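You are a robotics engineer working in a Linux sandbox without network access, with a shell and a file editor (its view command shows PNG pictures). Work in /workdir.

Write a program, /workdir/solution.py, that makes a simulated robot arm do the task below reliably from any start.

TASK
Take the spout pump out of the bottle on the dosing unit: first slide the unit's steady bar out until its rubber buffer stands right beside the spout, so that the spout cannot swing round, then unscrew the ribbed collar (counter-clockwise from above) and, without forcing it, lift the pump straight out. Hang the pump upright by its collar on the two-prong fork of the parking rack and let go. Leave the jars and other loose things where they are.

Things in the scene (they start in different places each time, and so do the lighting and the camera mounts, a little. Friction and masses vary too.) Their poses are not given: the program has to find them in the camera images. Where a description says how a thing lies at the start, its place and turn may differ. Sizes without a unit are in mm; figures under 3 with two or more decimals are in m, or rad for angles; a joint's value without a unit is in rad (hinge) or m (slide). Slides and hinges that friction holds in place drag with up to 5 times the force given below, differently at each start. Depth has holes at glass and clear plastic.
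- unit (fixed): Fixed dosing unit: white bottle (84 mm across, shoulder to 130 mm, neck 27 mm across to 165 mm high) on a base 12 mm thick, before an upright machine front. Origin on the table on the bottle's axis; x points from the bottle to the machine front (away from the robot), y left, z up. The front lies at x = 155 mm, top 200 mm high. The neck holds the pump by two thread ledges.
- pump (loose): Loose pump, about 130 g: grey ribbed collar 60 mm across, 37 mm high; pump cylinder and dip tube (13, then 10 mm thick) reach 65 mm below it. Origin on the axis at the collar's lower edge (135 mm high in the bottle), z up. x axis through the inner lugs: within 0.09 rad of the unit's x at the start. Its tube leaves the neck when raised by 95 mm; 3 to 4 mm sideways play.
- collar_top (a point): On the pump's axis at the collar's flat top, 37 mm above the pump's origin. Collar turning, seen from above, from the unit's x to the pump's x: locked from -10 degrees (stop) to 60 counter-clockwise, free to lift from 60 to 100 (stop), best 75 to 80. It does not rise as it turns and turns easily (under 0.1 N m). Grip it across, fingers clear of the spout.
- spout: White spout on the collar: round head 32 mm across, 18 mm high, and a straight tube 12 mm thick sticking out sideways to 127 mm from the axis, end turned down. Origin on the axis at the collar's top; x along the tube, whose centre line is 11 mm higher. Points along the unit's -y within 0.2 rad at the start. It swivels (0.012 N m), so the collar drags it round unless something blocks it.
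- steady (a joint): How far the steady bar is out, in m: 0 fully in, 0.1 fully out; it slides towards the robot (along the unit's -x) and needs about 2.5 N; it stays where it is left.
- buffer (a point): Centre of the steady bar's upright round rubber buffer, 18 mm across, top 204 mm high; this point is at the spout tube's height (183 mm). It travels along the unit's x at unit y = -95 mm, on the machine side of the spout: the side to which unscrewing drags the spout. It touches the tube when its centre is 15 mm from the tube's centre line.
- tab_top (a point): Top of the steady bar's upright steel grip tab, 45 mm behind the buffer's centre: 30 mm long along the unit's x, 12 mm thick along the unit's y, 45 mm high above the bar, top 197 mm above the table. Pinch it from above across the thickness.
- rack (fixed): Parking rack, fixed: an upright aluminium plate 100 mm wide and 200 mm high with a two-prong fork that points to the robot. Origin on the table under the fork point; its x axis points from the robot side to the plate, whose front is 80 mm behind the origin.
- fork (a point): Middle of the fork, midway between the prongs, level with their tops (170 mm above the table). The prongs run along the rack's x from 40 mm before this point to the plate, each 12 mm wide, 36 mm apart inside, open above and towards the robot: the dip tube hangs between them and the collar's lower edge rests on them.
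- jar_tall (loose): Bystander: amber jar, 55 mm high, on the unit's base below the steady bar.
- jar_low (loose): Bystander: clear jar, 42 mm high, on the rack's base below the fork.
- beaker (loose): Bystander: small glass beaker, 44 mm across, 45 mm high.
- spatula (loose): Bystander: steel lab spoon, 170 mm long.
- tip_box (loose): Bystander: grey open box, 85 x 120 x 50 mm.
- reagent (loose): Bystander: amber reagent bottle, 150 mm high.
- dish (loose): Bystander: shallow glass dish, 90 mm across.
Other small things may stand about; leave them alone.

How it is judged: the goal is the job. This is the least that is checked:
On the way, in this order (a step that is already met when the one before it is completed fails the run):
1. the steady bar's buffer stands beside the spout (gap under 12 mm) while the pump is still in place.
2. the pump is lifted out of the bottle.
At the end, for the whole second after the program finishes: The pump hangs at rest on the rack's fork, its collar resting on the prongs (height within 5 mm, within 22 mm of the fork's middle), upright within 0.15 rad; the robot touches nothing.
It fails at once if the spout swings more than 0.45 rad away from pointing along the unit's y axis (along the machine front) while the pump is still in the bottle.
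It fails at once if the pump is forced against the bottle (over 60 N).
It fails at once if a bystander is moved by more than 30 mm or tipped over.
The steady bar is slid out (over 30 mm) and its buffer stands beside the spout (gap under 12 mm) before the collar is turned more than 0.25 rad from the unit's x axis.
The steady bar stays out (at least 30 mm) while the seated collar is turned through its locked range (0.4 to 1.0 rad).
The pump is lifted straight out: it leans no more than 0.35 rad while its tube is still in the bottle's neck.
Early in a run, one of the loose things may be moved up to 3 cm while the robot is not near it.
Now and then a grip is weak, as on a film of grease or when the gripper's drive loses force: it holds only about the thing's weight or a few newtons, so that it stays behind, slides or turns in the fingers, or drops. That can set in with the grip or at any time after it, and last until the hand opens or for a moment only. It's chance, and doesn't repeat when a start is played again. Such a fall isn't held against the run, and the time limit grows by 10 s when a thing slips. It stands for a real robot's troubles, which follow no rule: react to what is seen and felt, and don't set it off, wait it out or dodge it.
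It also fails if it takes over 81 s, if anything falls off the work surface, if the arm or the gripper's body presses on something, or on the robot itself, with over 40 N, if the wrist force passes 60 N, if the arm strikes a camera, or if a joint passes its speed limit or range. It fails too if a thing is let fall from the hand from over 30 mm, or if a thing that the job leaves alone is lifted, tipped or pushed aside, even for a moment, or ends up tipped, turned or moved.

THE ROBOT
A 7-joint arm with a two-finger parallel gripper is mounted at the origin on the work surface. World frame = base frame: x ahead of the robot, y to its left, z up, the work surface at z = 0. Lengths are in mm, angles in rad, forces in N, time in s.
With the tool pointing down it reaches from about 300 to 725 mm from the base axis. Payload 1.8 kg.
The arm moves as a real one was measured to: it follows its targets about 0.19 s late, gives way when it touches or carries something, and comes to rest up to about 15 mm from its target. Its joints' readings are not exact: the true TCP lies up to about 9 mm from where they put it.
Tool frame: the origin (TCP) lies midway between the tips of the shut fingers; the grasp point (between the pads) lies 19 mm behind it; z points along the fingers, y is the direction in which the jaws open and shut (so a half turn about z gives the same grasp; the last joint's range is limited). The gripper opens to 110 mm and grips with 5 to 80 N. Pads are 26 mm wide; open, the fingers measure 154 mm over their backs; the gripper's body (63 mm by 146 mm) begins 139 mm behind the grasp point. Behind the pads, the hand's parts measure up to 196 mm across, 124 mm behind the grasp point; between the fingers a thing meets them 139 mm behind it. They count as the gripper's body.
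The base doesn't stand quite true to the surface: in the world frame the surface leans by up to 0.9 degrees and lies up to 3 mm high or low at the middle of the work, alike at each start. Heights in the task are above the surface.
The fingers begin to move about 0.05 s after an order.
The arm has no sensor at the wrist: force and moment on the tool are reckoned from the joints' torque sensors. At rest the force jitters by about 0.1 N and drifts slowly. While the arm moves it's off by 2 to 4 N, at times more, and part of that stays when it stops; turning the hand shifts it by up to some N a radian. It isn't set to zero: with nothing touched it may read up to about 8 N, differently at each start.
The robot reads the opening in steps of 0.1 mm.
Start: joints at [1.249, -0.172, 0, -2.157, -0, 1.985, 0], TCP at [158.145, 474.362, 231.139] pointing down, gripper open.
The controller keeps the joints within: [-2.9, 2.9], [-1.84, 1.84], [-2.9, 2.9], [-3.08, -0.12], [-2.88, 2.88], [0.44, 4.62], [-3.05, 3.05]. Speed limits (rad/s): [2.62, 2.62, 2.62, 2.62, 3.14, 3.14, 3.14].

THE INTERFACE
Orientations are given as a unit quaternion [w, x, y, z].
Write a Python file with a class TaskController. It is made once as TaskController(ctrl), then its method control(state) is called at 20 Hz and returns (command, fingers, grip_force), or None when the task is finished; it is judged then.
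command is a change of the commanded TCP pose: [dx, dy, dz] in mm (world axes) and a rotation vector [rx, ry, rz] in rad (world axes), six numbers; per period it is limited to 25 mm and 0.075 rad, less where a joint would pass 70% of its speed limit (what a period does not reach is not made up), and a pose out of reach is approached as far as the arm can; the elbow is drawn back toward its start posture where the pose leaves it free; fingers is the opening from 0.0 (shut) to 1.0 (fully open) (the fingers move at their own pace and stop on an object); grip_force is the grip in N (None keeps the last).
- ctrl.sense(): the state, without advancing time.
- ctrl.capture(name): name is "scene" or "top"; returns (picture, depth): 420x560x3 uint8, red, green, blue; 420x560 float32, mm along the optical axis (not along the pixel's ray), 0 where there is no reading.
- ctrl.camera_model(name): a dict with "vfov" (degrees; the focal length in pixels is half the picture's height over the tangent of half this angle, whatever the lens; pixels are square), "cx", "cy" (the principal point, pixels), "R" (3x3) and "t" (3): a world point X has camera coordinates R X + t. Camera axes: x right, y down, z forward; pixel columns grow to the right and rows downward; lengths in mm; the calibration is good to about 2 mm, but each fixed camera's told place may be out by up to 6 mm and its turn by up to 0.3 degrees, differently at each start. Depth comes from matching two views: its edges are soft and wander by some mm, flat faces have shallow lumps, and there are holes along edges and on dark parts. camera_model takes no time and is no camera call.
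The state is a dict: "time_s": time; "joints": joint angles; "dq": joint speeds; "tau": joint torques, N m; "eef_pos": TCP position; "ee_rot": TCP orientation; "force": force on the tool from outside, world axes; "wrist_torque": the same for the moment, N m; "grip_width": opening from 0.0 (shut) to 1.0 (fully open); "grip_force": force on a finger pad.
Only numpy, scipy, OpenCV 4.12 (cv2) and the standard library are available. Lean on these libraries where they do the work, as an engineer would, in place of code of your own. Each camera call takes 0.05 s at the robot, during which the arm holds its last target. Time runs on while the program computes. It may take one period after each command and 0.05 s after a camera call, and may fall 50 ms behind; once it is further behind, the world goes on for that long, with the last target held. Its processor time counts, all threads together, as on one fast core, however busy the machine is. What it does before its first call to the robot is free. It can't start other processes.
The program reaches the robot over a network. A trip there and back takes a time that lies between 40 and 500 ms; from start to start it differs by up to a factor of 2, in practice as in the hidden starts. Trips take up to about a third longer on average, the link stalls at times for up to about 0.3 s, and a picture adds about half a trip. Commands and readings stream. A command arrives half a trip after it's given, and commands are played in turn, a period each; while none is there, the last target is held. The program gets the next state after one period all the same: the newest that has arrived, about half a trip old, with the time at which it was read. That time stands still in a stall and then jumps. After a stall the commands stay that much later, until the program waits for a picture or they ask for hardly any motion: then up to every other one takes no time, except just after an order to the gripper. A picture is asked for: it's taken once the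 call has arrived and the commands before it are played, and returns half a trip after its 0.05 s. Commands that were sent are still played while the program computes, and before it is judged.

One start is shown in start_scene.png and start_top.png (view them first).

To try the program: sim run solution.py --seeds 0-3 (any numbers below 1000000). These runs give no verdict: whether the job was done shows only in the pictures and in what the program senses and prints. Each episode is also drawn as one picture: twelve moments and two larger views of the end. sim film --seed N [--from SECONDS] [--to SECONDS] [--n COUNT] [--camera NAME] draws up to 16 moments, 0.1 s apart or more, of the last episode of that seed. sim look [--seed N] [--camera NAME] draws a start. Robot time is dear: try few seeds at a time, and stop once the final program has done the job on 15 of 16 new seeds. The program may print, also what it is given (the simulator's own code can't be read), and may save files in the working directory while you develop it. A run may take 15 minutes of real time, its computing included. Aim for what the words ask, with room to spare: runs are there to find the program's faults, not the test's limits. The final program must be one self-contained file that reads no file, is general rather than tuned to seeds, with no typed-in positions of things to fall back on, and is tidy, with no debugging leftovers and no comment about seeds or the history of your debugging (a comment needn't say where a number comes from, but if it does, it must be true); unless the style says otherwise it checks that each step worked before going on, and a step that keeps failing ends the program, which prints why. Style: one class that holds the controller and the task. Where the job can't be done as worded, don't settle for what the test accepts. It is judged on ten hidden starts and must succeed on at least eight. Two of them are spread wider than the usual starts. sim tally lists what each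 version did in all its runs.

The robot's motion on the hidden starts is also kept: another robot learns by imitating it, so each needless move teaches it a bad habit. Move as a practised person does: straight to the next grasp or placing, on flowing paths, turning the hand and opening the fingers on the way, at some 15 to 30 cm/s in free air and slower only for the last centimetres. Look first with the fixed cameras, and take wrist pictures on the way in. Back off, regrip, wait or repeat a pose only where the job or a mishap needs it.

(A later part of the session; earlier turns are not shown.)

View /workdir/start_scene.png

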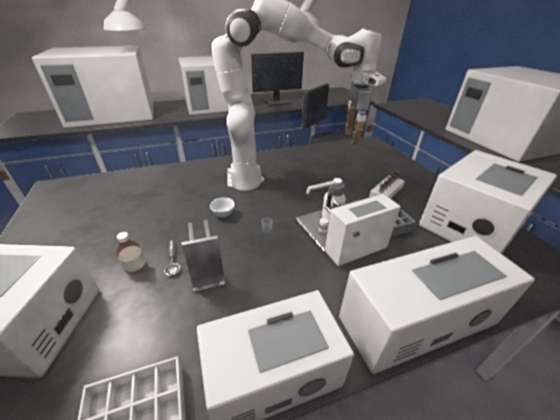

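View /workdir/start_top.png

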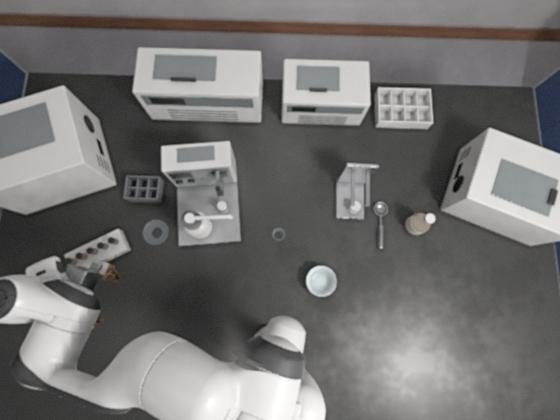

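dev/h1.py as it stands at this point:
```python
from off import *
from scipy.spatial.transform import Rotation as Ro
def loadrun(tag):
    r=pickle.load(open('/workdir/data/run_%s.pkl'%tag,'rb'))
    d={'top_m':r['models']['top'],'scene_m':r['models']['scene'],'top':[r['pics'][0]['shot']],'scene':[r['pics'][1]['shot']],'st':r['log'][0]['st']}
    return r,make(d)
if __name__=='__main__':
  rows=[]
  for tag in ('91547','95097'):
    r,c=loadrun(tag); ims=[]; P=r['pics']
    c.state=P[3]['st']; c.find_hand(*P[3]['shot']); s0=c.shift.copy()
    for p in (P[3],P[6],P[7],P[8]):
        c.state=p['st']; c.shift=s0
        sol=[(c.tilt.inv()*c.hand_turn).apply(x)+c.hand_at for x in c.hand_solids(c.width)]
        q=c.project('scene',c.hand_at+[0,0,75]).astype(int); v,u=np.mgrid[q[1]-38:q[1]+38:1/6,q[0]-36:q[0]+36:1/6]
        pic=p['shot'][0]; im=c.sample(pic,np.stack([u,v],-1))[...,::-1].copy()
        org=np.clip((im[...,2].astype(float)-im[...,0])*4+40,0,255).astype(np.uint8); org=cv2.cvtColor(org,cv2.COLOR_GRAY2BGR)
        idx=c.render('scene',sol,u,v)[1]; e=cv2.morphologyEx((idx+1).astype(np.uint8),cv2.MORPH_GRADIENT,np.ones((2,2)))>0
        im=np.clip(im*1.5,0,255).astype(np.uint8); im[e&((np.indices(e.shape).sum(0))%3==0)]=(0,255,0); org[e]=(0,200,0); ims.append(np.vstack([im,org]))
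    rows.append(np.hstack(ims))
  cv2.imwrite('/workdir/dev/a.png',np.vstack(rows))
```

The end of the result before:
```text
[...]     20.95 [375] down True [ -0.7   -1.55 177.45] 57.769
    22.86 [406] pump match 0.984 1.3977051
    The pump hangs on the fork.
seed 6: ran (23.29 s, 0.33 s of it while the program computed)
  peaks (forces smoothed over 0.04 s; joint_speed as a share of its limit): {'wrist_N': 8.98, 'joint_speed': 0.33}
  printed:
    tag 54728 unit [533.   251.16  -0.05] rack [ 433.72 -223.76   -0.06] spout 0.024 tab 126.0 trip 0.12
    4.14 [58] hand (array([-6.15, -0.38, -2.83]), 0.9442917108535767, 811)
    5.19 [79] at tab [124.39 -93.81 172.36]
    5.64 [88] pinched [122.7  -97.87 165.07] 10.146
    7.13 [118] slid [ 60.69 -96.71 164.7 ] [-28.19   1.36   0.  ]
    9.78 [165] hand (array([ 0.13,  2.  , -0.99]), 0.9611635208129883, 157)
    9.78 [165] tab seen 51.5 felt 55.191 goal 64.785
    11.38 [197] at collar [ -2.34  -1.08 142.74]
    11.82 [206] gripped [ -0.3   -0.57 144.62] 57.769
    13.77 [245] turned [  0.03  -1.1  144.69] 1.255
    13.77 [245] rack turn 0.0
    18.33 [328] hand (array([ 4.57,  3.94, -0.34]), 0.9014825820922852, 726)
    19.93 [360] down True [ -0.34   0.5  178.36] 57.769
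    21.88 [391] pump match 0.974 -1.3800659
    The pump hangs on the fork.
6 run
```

```bash
cd /workdir; python3 dev/pl.py 43825 95097; cat > dev/s1.py <<'E'
from h1 import *
for tag,a,b in (('43825',80,135),('91547',108,158)):
    r,c=loadrun(tag); L=r['log']; U=Ro.from_euler('z',r['unit'][2]).as_matrix(); p0=L[a]['st']['eef_pos']; sent=np.cumsum([l['cmd'][:3] for l in L],0)+L[0]['st']['eef_pos']
    for i in range(a,b,2):
        l=L[i]; print(i,'%.2f'%l['st']['time_s'],(l['aim']-p0)@U,(sent[i]-p0)@U,(l['st']['eef_pos']-p0)@U,(l['st']['force']-L[a]['st']['force'])@U,'%.0f'%(l['st']['grip_width']*110))
E
python3 dev/s1.py
```

View /workdir/dev/a.png

```text
80 5.47 [-3.11 -1.22  4.53] [-3.75  4.48 -2.38] [0. 0. 0.] [0. 0. 0.] 42
82 5.58 [-3.11 -1.22  4.53] [-3.75  4.48 -2.38] [ 0.2   0.22 -1.26] [ 0.1  -0.19 -0.83] 42
84 5.68 [-3.11 -1.22  4.53] [-3.75  4.48 -2.38] [ 0.38  0.42 -2.33] [-0.59 -0.06 -1.29] 28
86 5.78 [-3.11 -1.22  4.53] [-3.75  4.48 -2.38] [ 0.3  -3.39 -2.77] [-0.86  0.74 -4.8 ] 10
88 5.88 [ 0.18 -3.22 -2.82] [-1.45  2.48 -9.72] [ 0.25 -3.22 -2.82] [-0.32 -2.39 -1.76] 10
90 5.97 [-1.38 -3.22 -2.84] [-4.23  2.48 -9.74] [ 0.27 -3.27 -2.81] [-0.69 -1.94 -1.46] 10
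92 6.08 [-6.02 -3.22 -2.89] [-9.48  2.48 -9.79] [ 0.29 -3.28 -2.81] [-0.66 -1.75 -1.7 ] 10
94 6.17 [-12.78  -3.22  -2.97] [-16.52   2.48  -9.87] [ 0.28 -3.28 -2.81] [-0.78 -1.67 -1.8 ] 10
96 6.28 [-19.78  -3.22  -3.05] [-23.25   2.48  -9.95] [ 0.28 -3.28 -2.8 ] [-0.9  -1.98 -1.7 ] 10
98 6.38 [-26.78  -3.22  -3.13] [-30.64   2.48 -10.03] [ 0.33 -3.36 -2.98] [-2.8  -2.11  3.44] 10
100 6.47 [-33.78  -3.22  -3.21] [-39.47   2.48 -10.11] [ 0.26 -3.29 -2.99] [-1.73 -2.53  3.23] 10
102 6.58 [-40.73  -3.22  -3.29] [-49.74   2.48 -10.19] [ 0.13 -3.17 -3.01] [ 0.34 -3.1   3.5 ] 10
104 6.68 [-46.6   -3.22  -3.35] [-60.08   2.48 -10.25] [ 0.01 -3.02 -3.01] [ 3.95 -3.96  2.78] 10
106 6.77 [-50.32  -3.22  -3.4 ] [-69.15   2.48 -10.3 ] [-0.07 -2.84 -2.97] [ 7.07 -4.12  2.16] 10
108 6.88 [-52.87  -3.22  -3.42] [-77.31   2.48 -10.33] [-2.16 -2.71 -3.02] [ 8.65 -4.42  1.86] 10
110 6.98 [-55.36  -3.22  -3.45] [-84.66   2.48 -10.35] [-7.94 -2.63 -3.12] [ 8.94 -5.32  1.44] 10
112 7.08 [-57.27  -3.22  -3.47] [-90.11   2.48 -10.38] [-16.41  -2.57  -3.28] [ 8.24 -5.5   2.73] 10
114 7.18 [-57.91  -3.22  -3.48] [-93.09   2.48 -10.38] [-26.44  -2.56  -3.46] [ 9.25 -4.63  1.75] 10
116 7.28 [-57.93  -3.22  -3.48] [-93.93   2.48 -10.38] [-35.93  -2.55  -3.61] [ 8.19 -4.87  2.02] 10
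118 7.38 [-57.93  -3.22  -3.48] [-93.63   2.48 -10.38] [-45.83  -2.53  -3.77] [ 7.8  -3.8   1.63] 10
120 7.47 [-57.93  -3.22  -3.48] [-92.04   2.48 -10.38] [-54.78  -2.52  -3.93] [ 7.36 -5.5   0.18] 10
122 7.58 [-57.93  -3.22  -3.48] [-78.65   2.48 -10.38] [-62.87  -2.54  -4.06] [ 6.4  -3.95 -0.37] 10
124 7.68 [-57.93  -3.22  -3.48] [-65.26   2.48 -10.38] [-68.4   -2.55  -4.16] [ 6.29 -4.45 -0.84] 10
126 7.78 [-57.93  -3.22  -3.48] [-58.56   2.48 -10.38] [-71.71  -2.54  -4.19] [ 7.61 -2.75 -1.05] 10
128 7.88 [-73.01  -2.54  -4.22] [-73.64   3.16 -11.12] [-73.01  -2.54  -4.22] [ 8.2  -2.2  -0.84] 10
130 7.98 [-73.01  -2.54  -4.22] [-73.64   3.16 -11.12] [-73.02  -2.6   -4.2 ] [ 6.51 -0.8   0.06] 10
132 8.07 [-73.01  -2.54  -4.13] [-73.53   2.96 -10.8 ] [-72.89  -2.64  -4.17] [ 4.45  0.32 -0.67] 10
134 8.18 [-73.04  -2.56  -1.94] [-72.14   2.7   -8.36] [-72.36  -2.62  -4.14] [-4.01 -0.8   3.12] 10
108 6.67 [-0.09 -2.09  1.  ] [-3.41 -3.61  0.89] [0. 0. 0.] [0. 0. 0.] 40
110 6.78 [-0.09 -2.09  1.  ] [-3.41 -3.61  0.89] [ 0.27 -4.12 -0.06] [ 0.21 -5.85 -4.09] 11
112 6.88 [-0.09 -2.09  1.  ] [-3.41 -3.61  0.89] [ 0.24 -4.46 -0.18] [-0.6   1.35  0.17] 10
114 6.97 [-0.28 -4.44 -0.19] [-3.76 -5.96 -0.3 ] [ 0.22 -4.42 -0.19] [0.27 0.72 0.53] 10
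116 7.08 [-3.33 -4.44 -0.24] [-6.9  -5.96 -0.35] [ 0.24 -4.41 -0.19] [0.41 0.38 0.5 ] 10
118 7.17 [-9.31 -4.44 -0.33] [-12.89  -5.96  -0.44] [ 0.22 -4.46 -0.2 ] [0.25 0.8  1.29] 10
120 7.28 [-16.29  -4.44  -0.44] [-20.08  -5.96  -0.55] [ 0.21 -4.46 -0.21] [0.59 0.86 0.95] 10
122 7.38 [-23.29  -4.44  -0.55] [-28.19  -5.96  -0.66] [ 0.16 -4.53 -0.17] [1.34 1.33 0.62] 10
124 7.47 [-30.29  -4.44  -0.66] [-37.7   -5.96  -0.77] [ 0.06 -4.59 -0.19] [2.52 2.11 0.28] 10
126 7.58 [-37.29  -4.44  -0.77] [-48.57  -5.96  -0.88] [-0.04 -4.64 -0.2 ] [4.94 2.27 0.16] 10
128 7.67 [-44.21  -4.44  -0.88] [-60.57  -5.96  -0.99] [-0.12 -4.71 -0.22] [ 8.67  2.02 -1.14] 10
130 7.78 [-49.9   -4.44  -0.97] [-72.38  -5.96  -1.08] [-0.25 -4.77 -0.23] [12.14  1.91 -0.85] 10
132 7.87 [-53.44  -4.44  -1.02] [-82.52  -5.96  -1.13] [-2.35 -4.79 -0.26] [12.94  0.94 -1.88] 10
134 7.97 [-55.97  -4.44  -1.06] [-90.57  -5.96  -1.17] [-10.08  -4.78  -0.39] [13.78  0.31 -1.49] 10
136 8.07 [-58.44  -4.44  -1.1 ] [-96.92  -5.96  -1.21] [-21.1   -4.71  -0.63] [12.19  3.29 -1.74] 10
138 8.18 [-60.25  -4.44  -1.13] [-100.78   -5.96   -1.24] [-33.2   -4.66  -0.87] [12.5   1.48 -2.23] 10
140 8.28 [-60.78  -4.44  -1.14] [-101.83   -5.96   -1.25] [-44.09  -4.61  -1.06] [10.05  0.54 -3.18] 10
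142 8.38 [-60.79  -4.44  -1.14] [-101.53   -5.96   -1.25] [-52.82  -4.59  -1.21] [10.58  0.1  -2.6 ] 10
144 8.47 [-60.79  -4.44  -1.14] [-85.76  -5.59  -1.22] [-59.16  -4.57  -1.32] [10.63  0.65 -3.33] 10
146 8.57 [-60.79  -4.44  -1.14] [-78.88  -5.96  -1.25] [-62.8   -4.54  -1.39] [10.4  -0.45 -3.62] 10
148 8.68 [-60.79  -4.44  -1.14] [-64.1   -5.96  -1.25] [-64.    -4.55  -1.41] [10.28 -0.33 -3.21] 10
150 8.78 [-60.79  -4.44  -1.14] [-64.1   -5.96  -1.25] [-63.73  -4.43  -1.37] [ 6.21 -1.52 -2.08] 10
152 8.88 [-63.61  -4.43  -1.31] [-66.92  -5.95  -1.42] [-63.39  -4.51  -1.25] [ 0.89 -1.12 -0.69] 10
154 8.97 [-63.61  -4.43  -1.31] [-66.92  -5.95  -1.42] [-63.16  -4.61  -1.2 ] [-3.03 -0.14 -0.16] 10
156 9.07 [-63.62  -4.43  -0.61] [-67.94  -5.89  -0.7 ] [-62.4   -4.51  -1.24] [-0.7  -0.8  -0.45] 22
```

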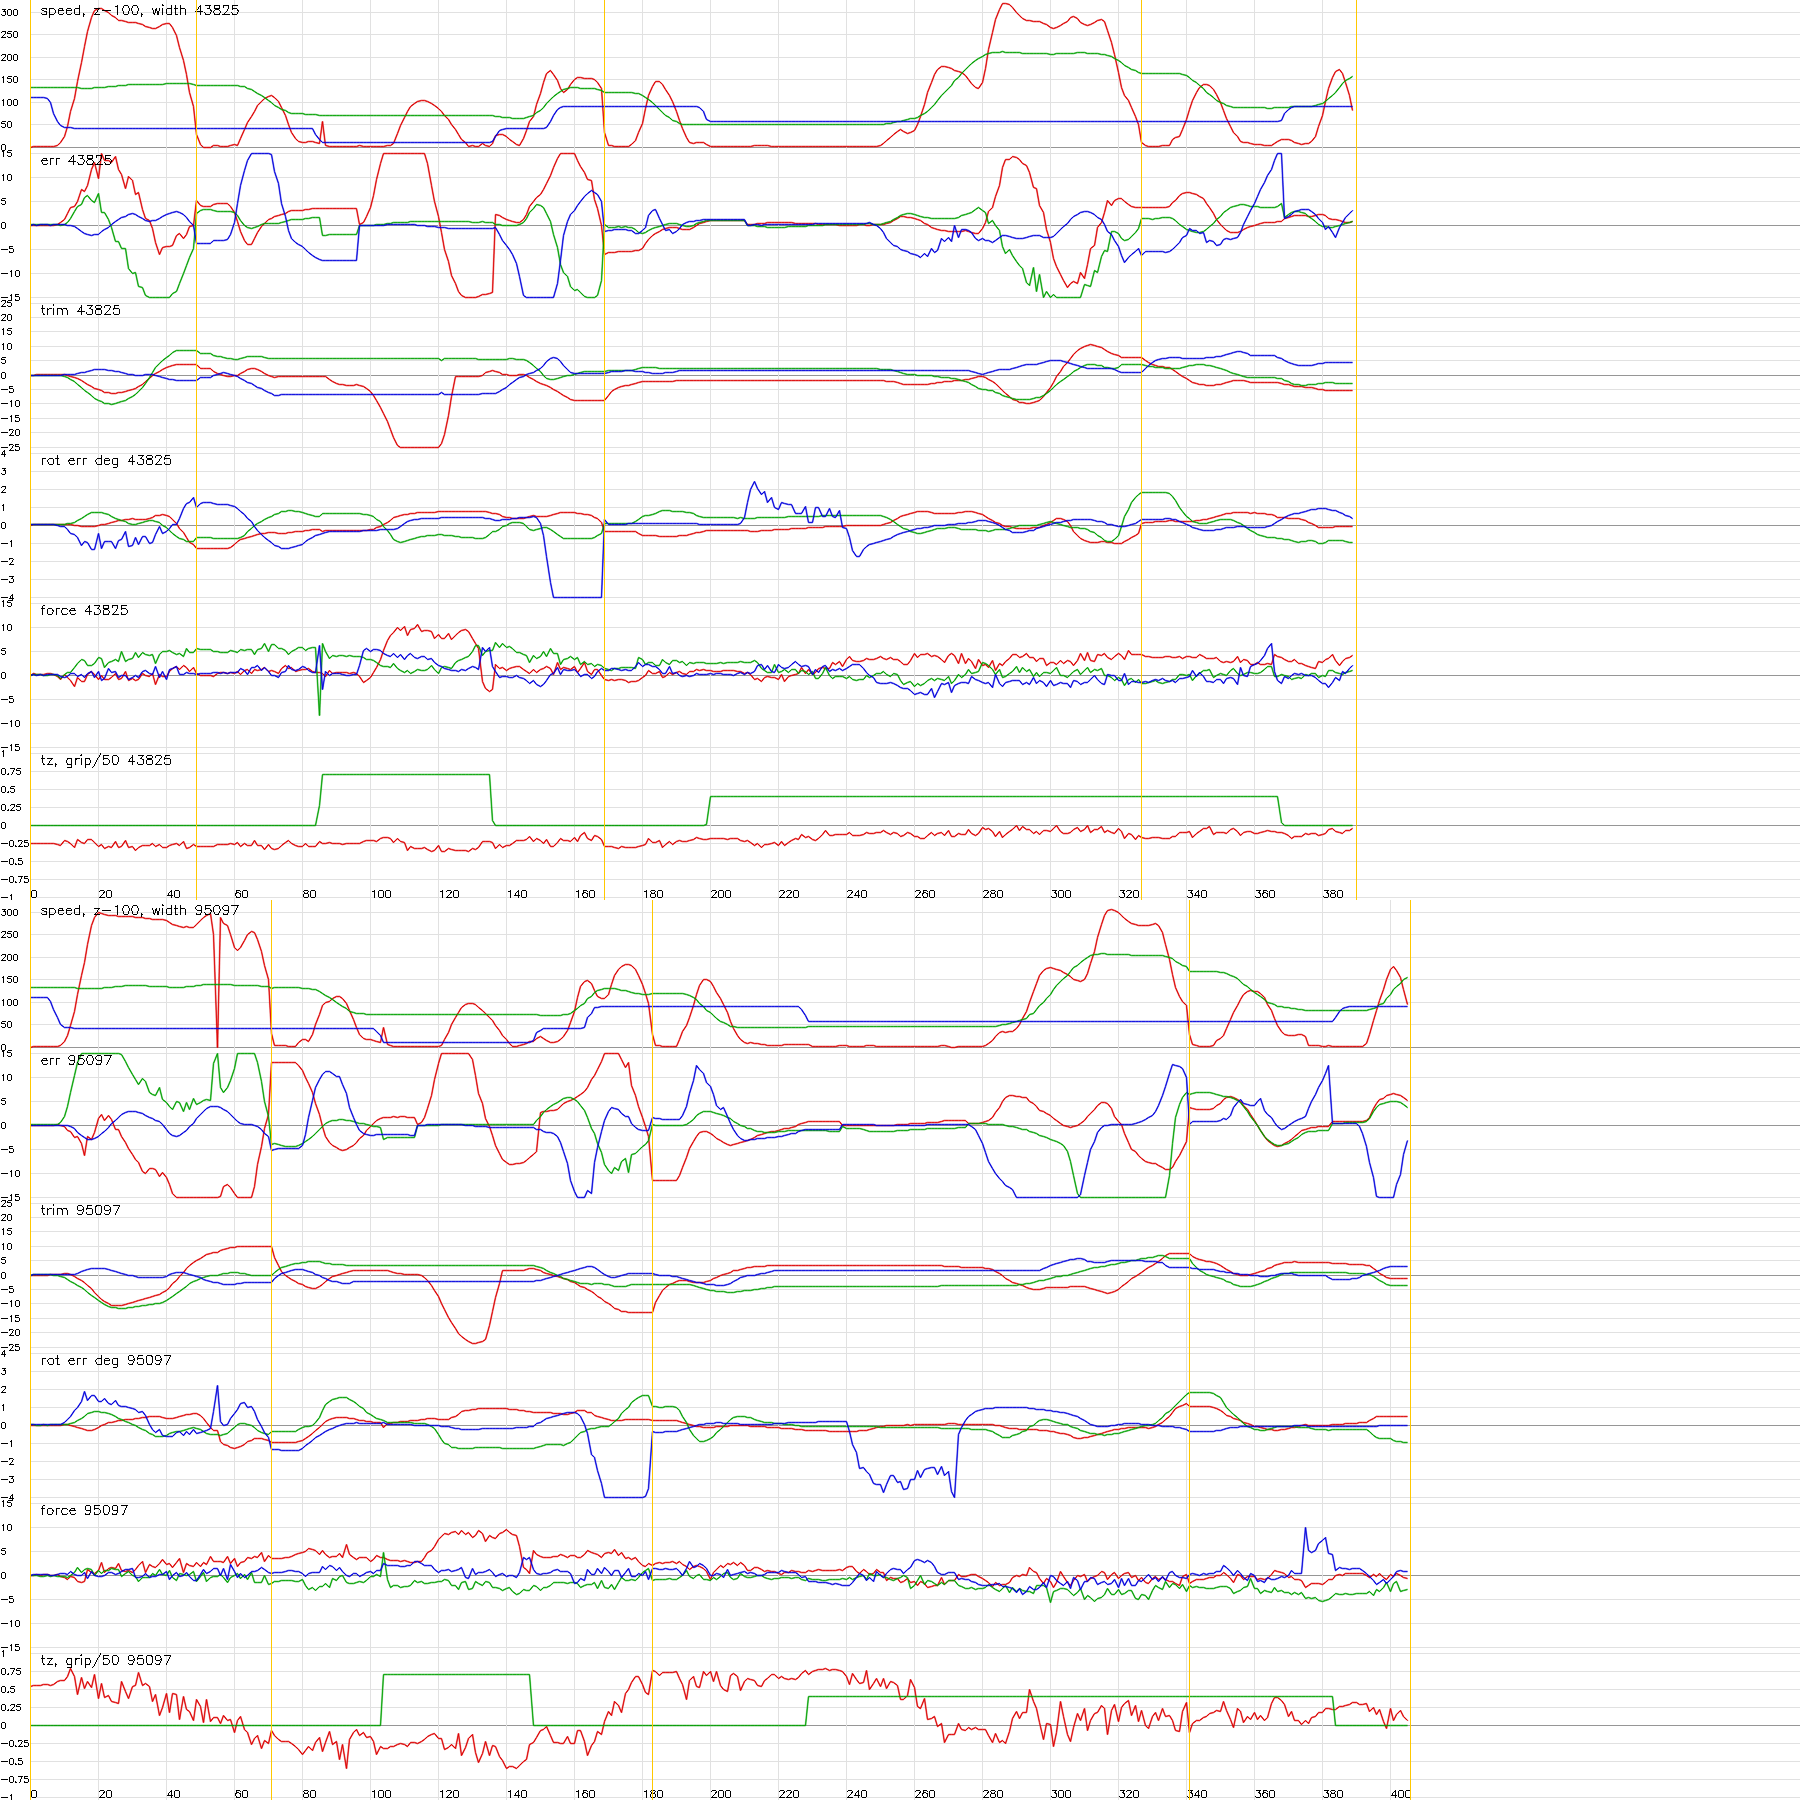

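```bash
cd /workdir; cat > dev/t1.py <<'E'
from h1 import *
rows=[[],[],[]]
for tag in sys.argv[1:]:
    r,c=loadrun(tag); p=r['pics'][3]; pic,dep=p['shot']; x=p['tab']
    q=c.project('scene',c.on_unit(50,-85,185)); v,u=np.mgrid[q[1]-25:q[1]+25:1/6,q[0]-25:q[0]+25:1/6]; uv=np.stack([u,v],-1)
    im=c.sample(pic,uv)[...,::-1].copy(); im0=c.sample(r['pics'][1]['shot'][0],uv)[...,::-1].copy()
    z0=(c.cams['scene']['R']@c.on_unit(50,-85,185)+c.cams['scene']['t'])[2]; d=c.sample_depth(dep,u,v); dz=zcol(d-z0,d,-80,100)
    for P in c.project('scene',c.place(c.unit,np.vstack([c.post(x-45,-95,9,[204]),c.block([x-15,x+15],[-101,-89],[197])]))):
        for I in (im,dz): cv2.circle(I,tuple(((P-q+25)*6).astype(int)),1,(0,0,255) if I is im else (255,255,255),-1)
    for R,I in zip(rows,(im0,im,dz)): R.append(I)
cv2.imwrite('/workdir/dev/a.png',np.vstack([np.hstack(r) for r in rows]))
E
python3 dev/t1.py 91547 16855 76335 43825 95097 54728
```

View /workdir/dev/a.png

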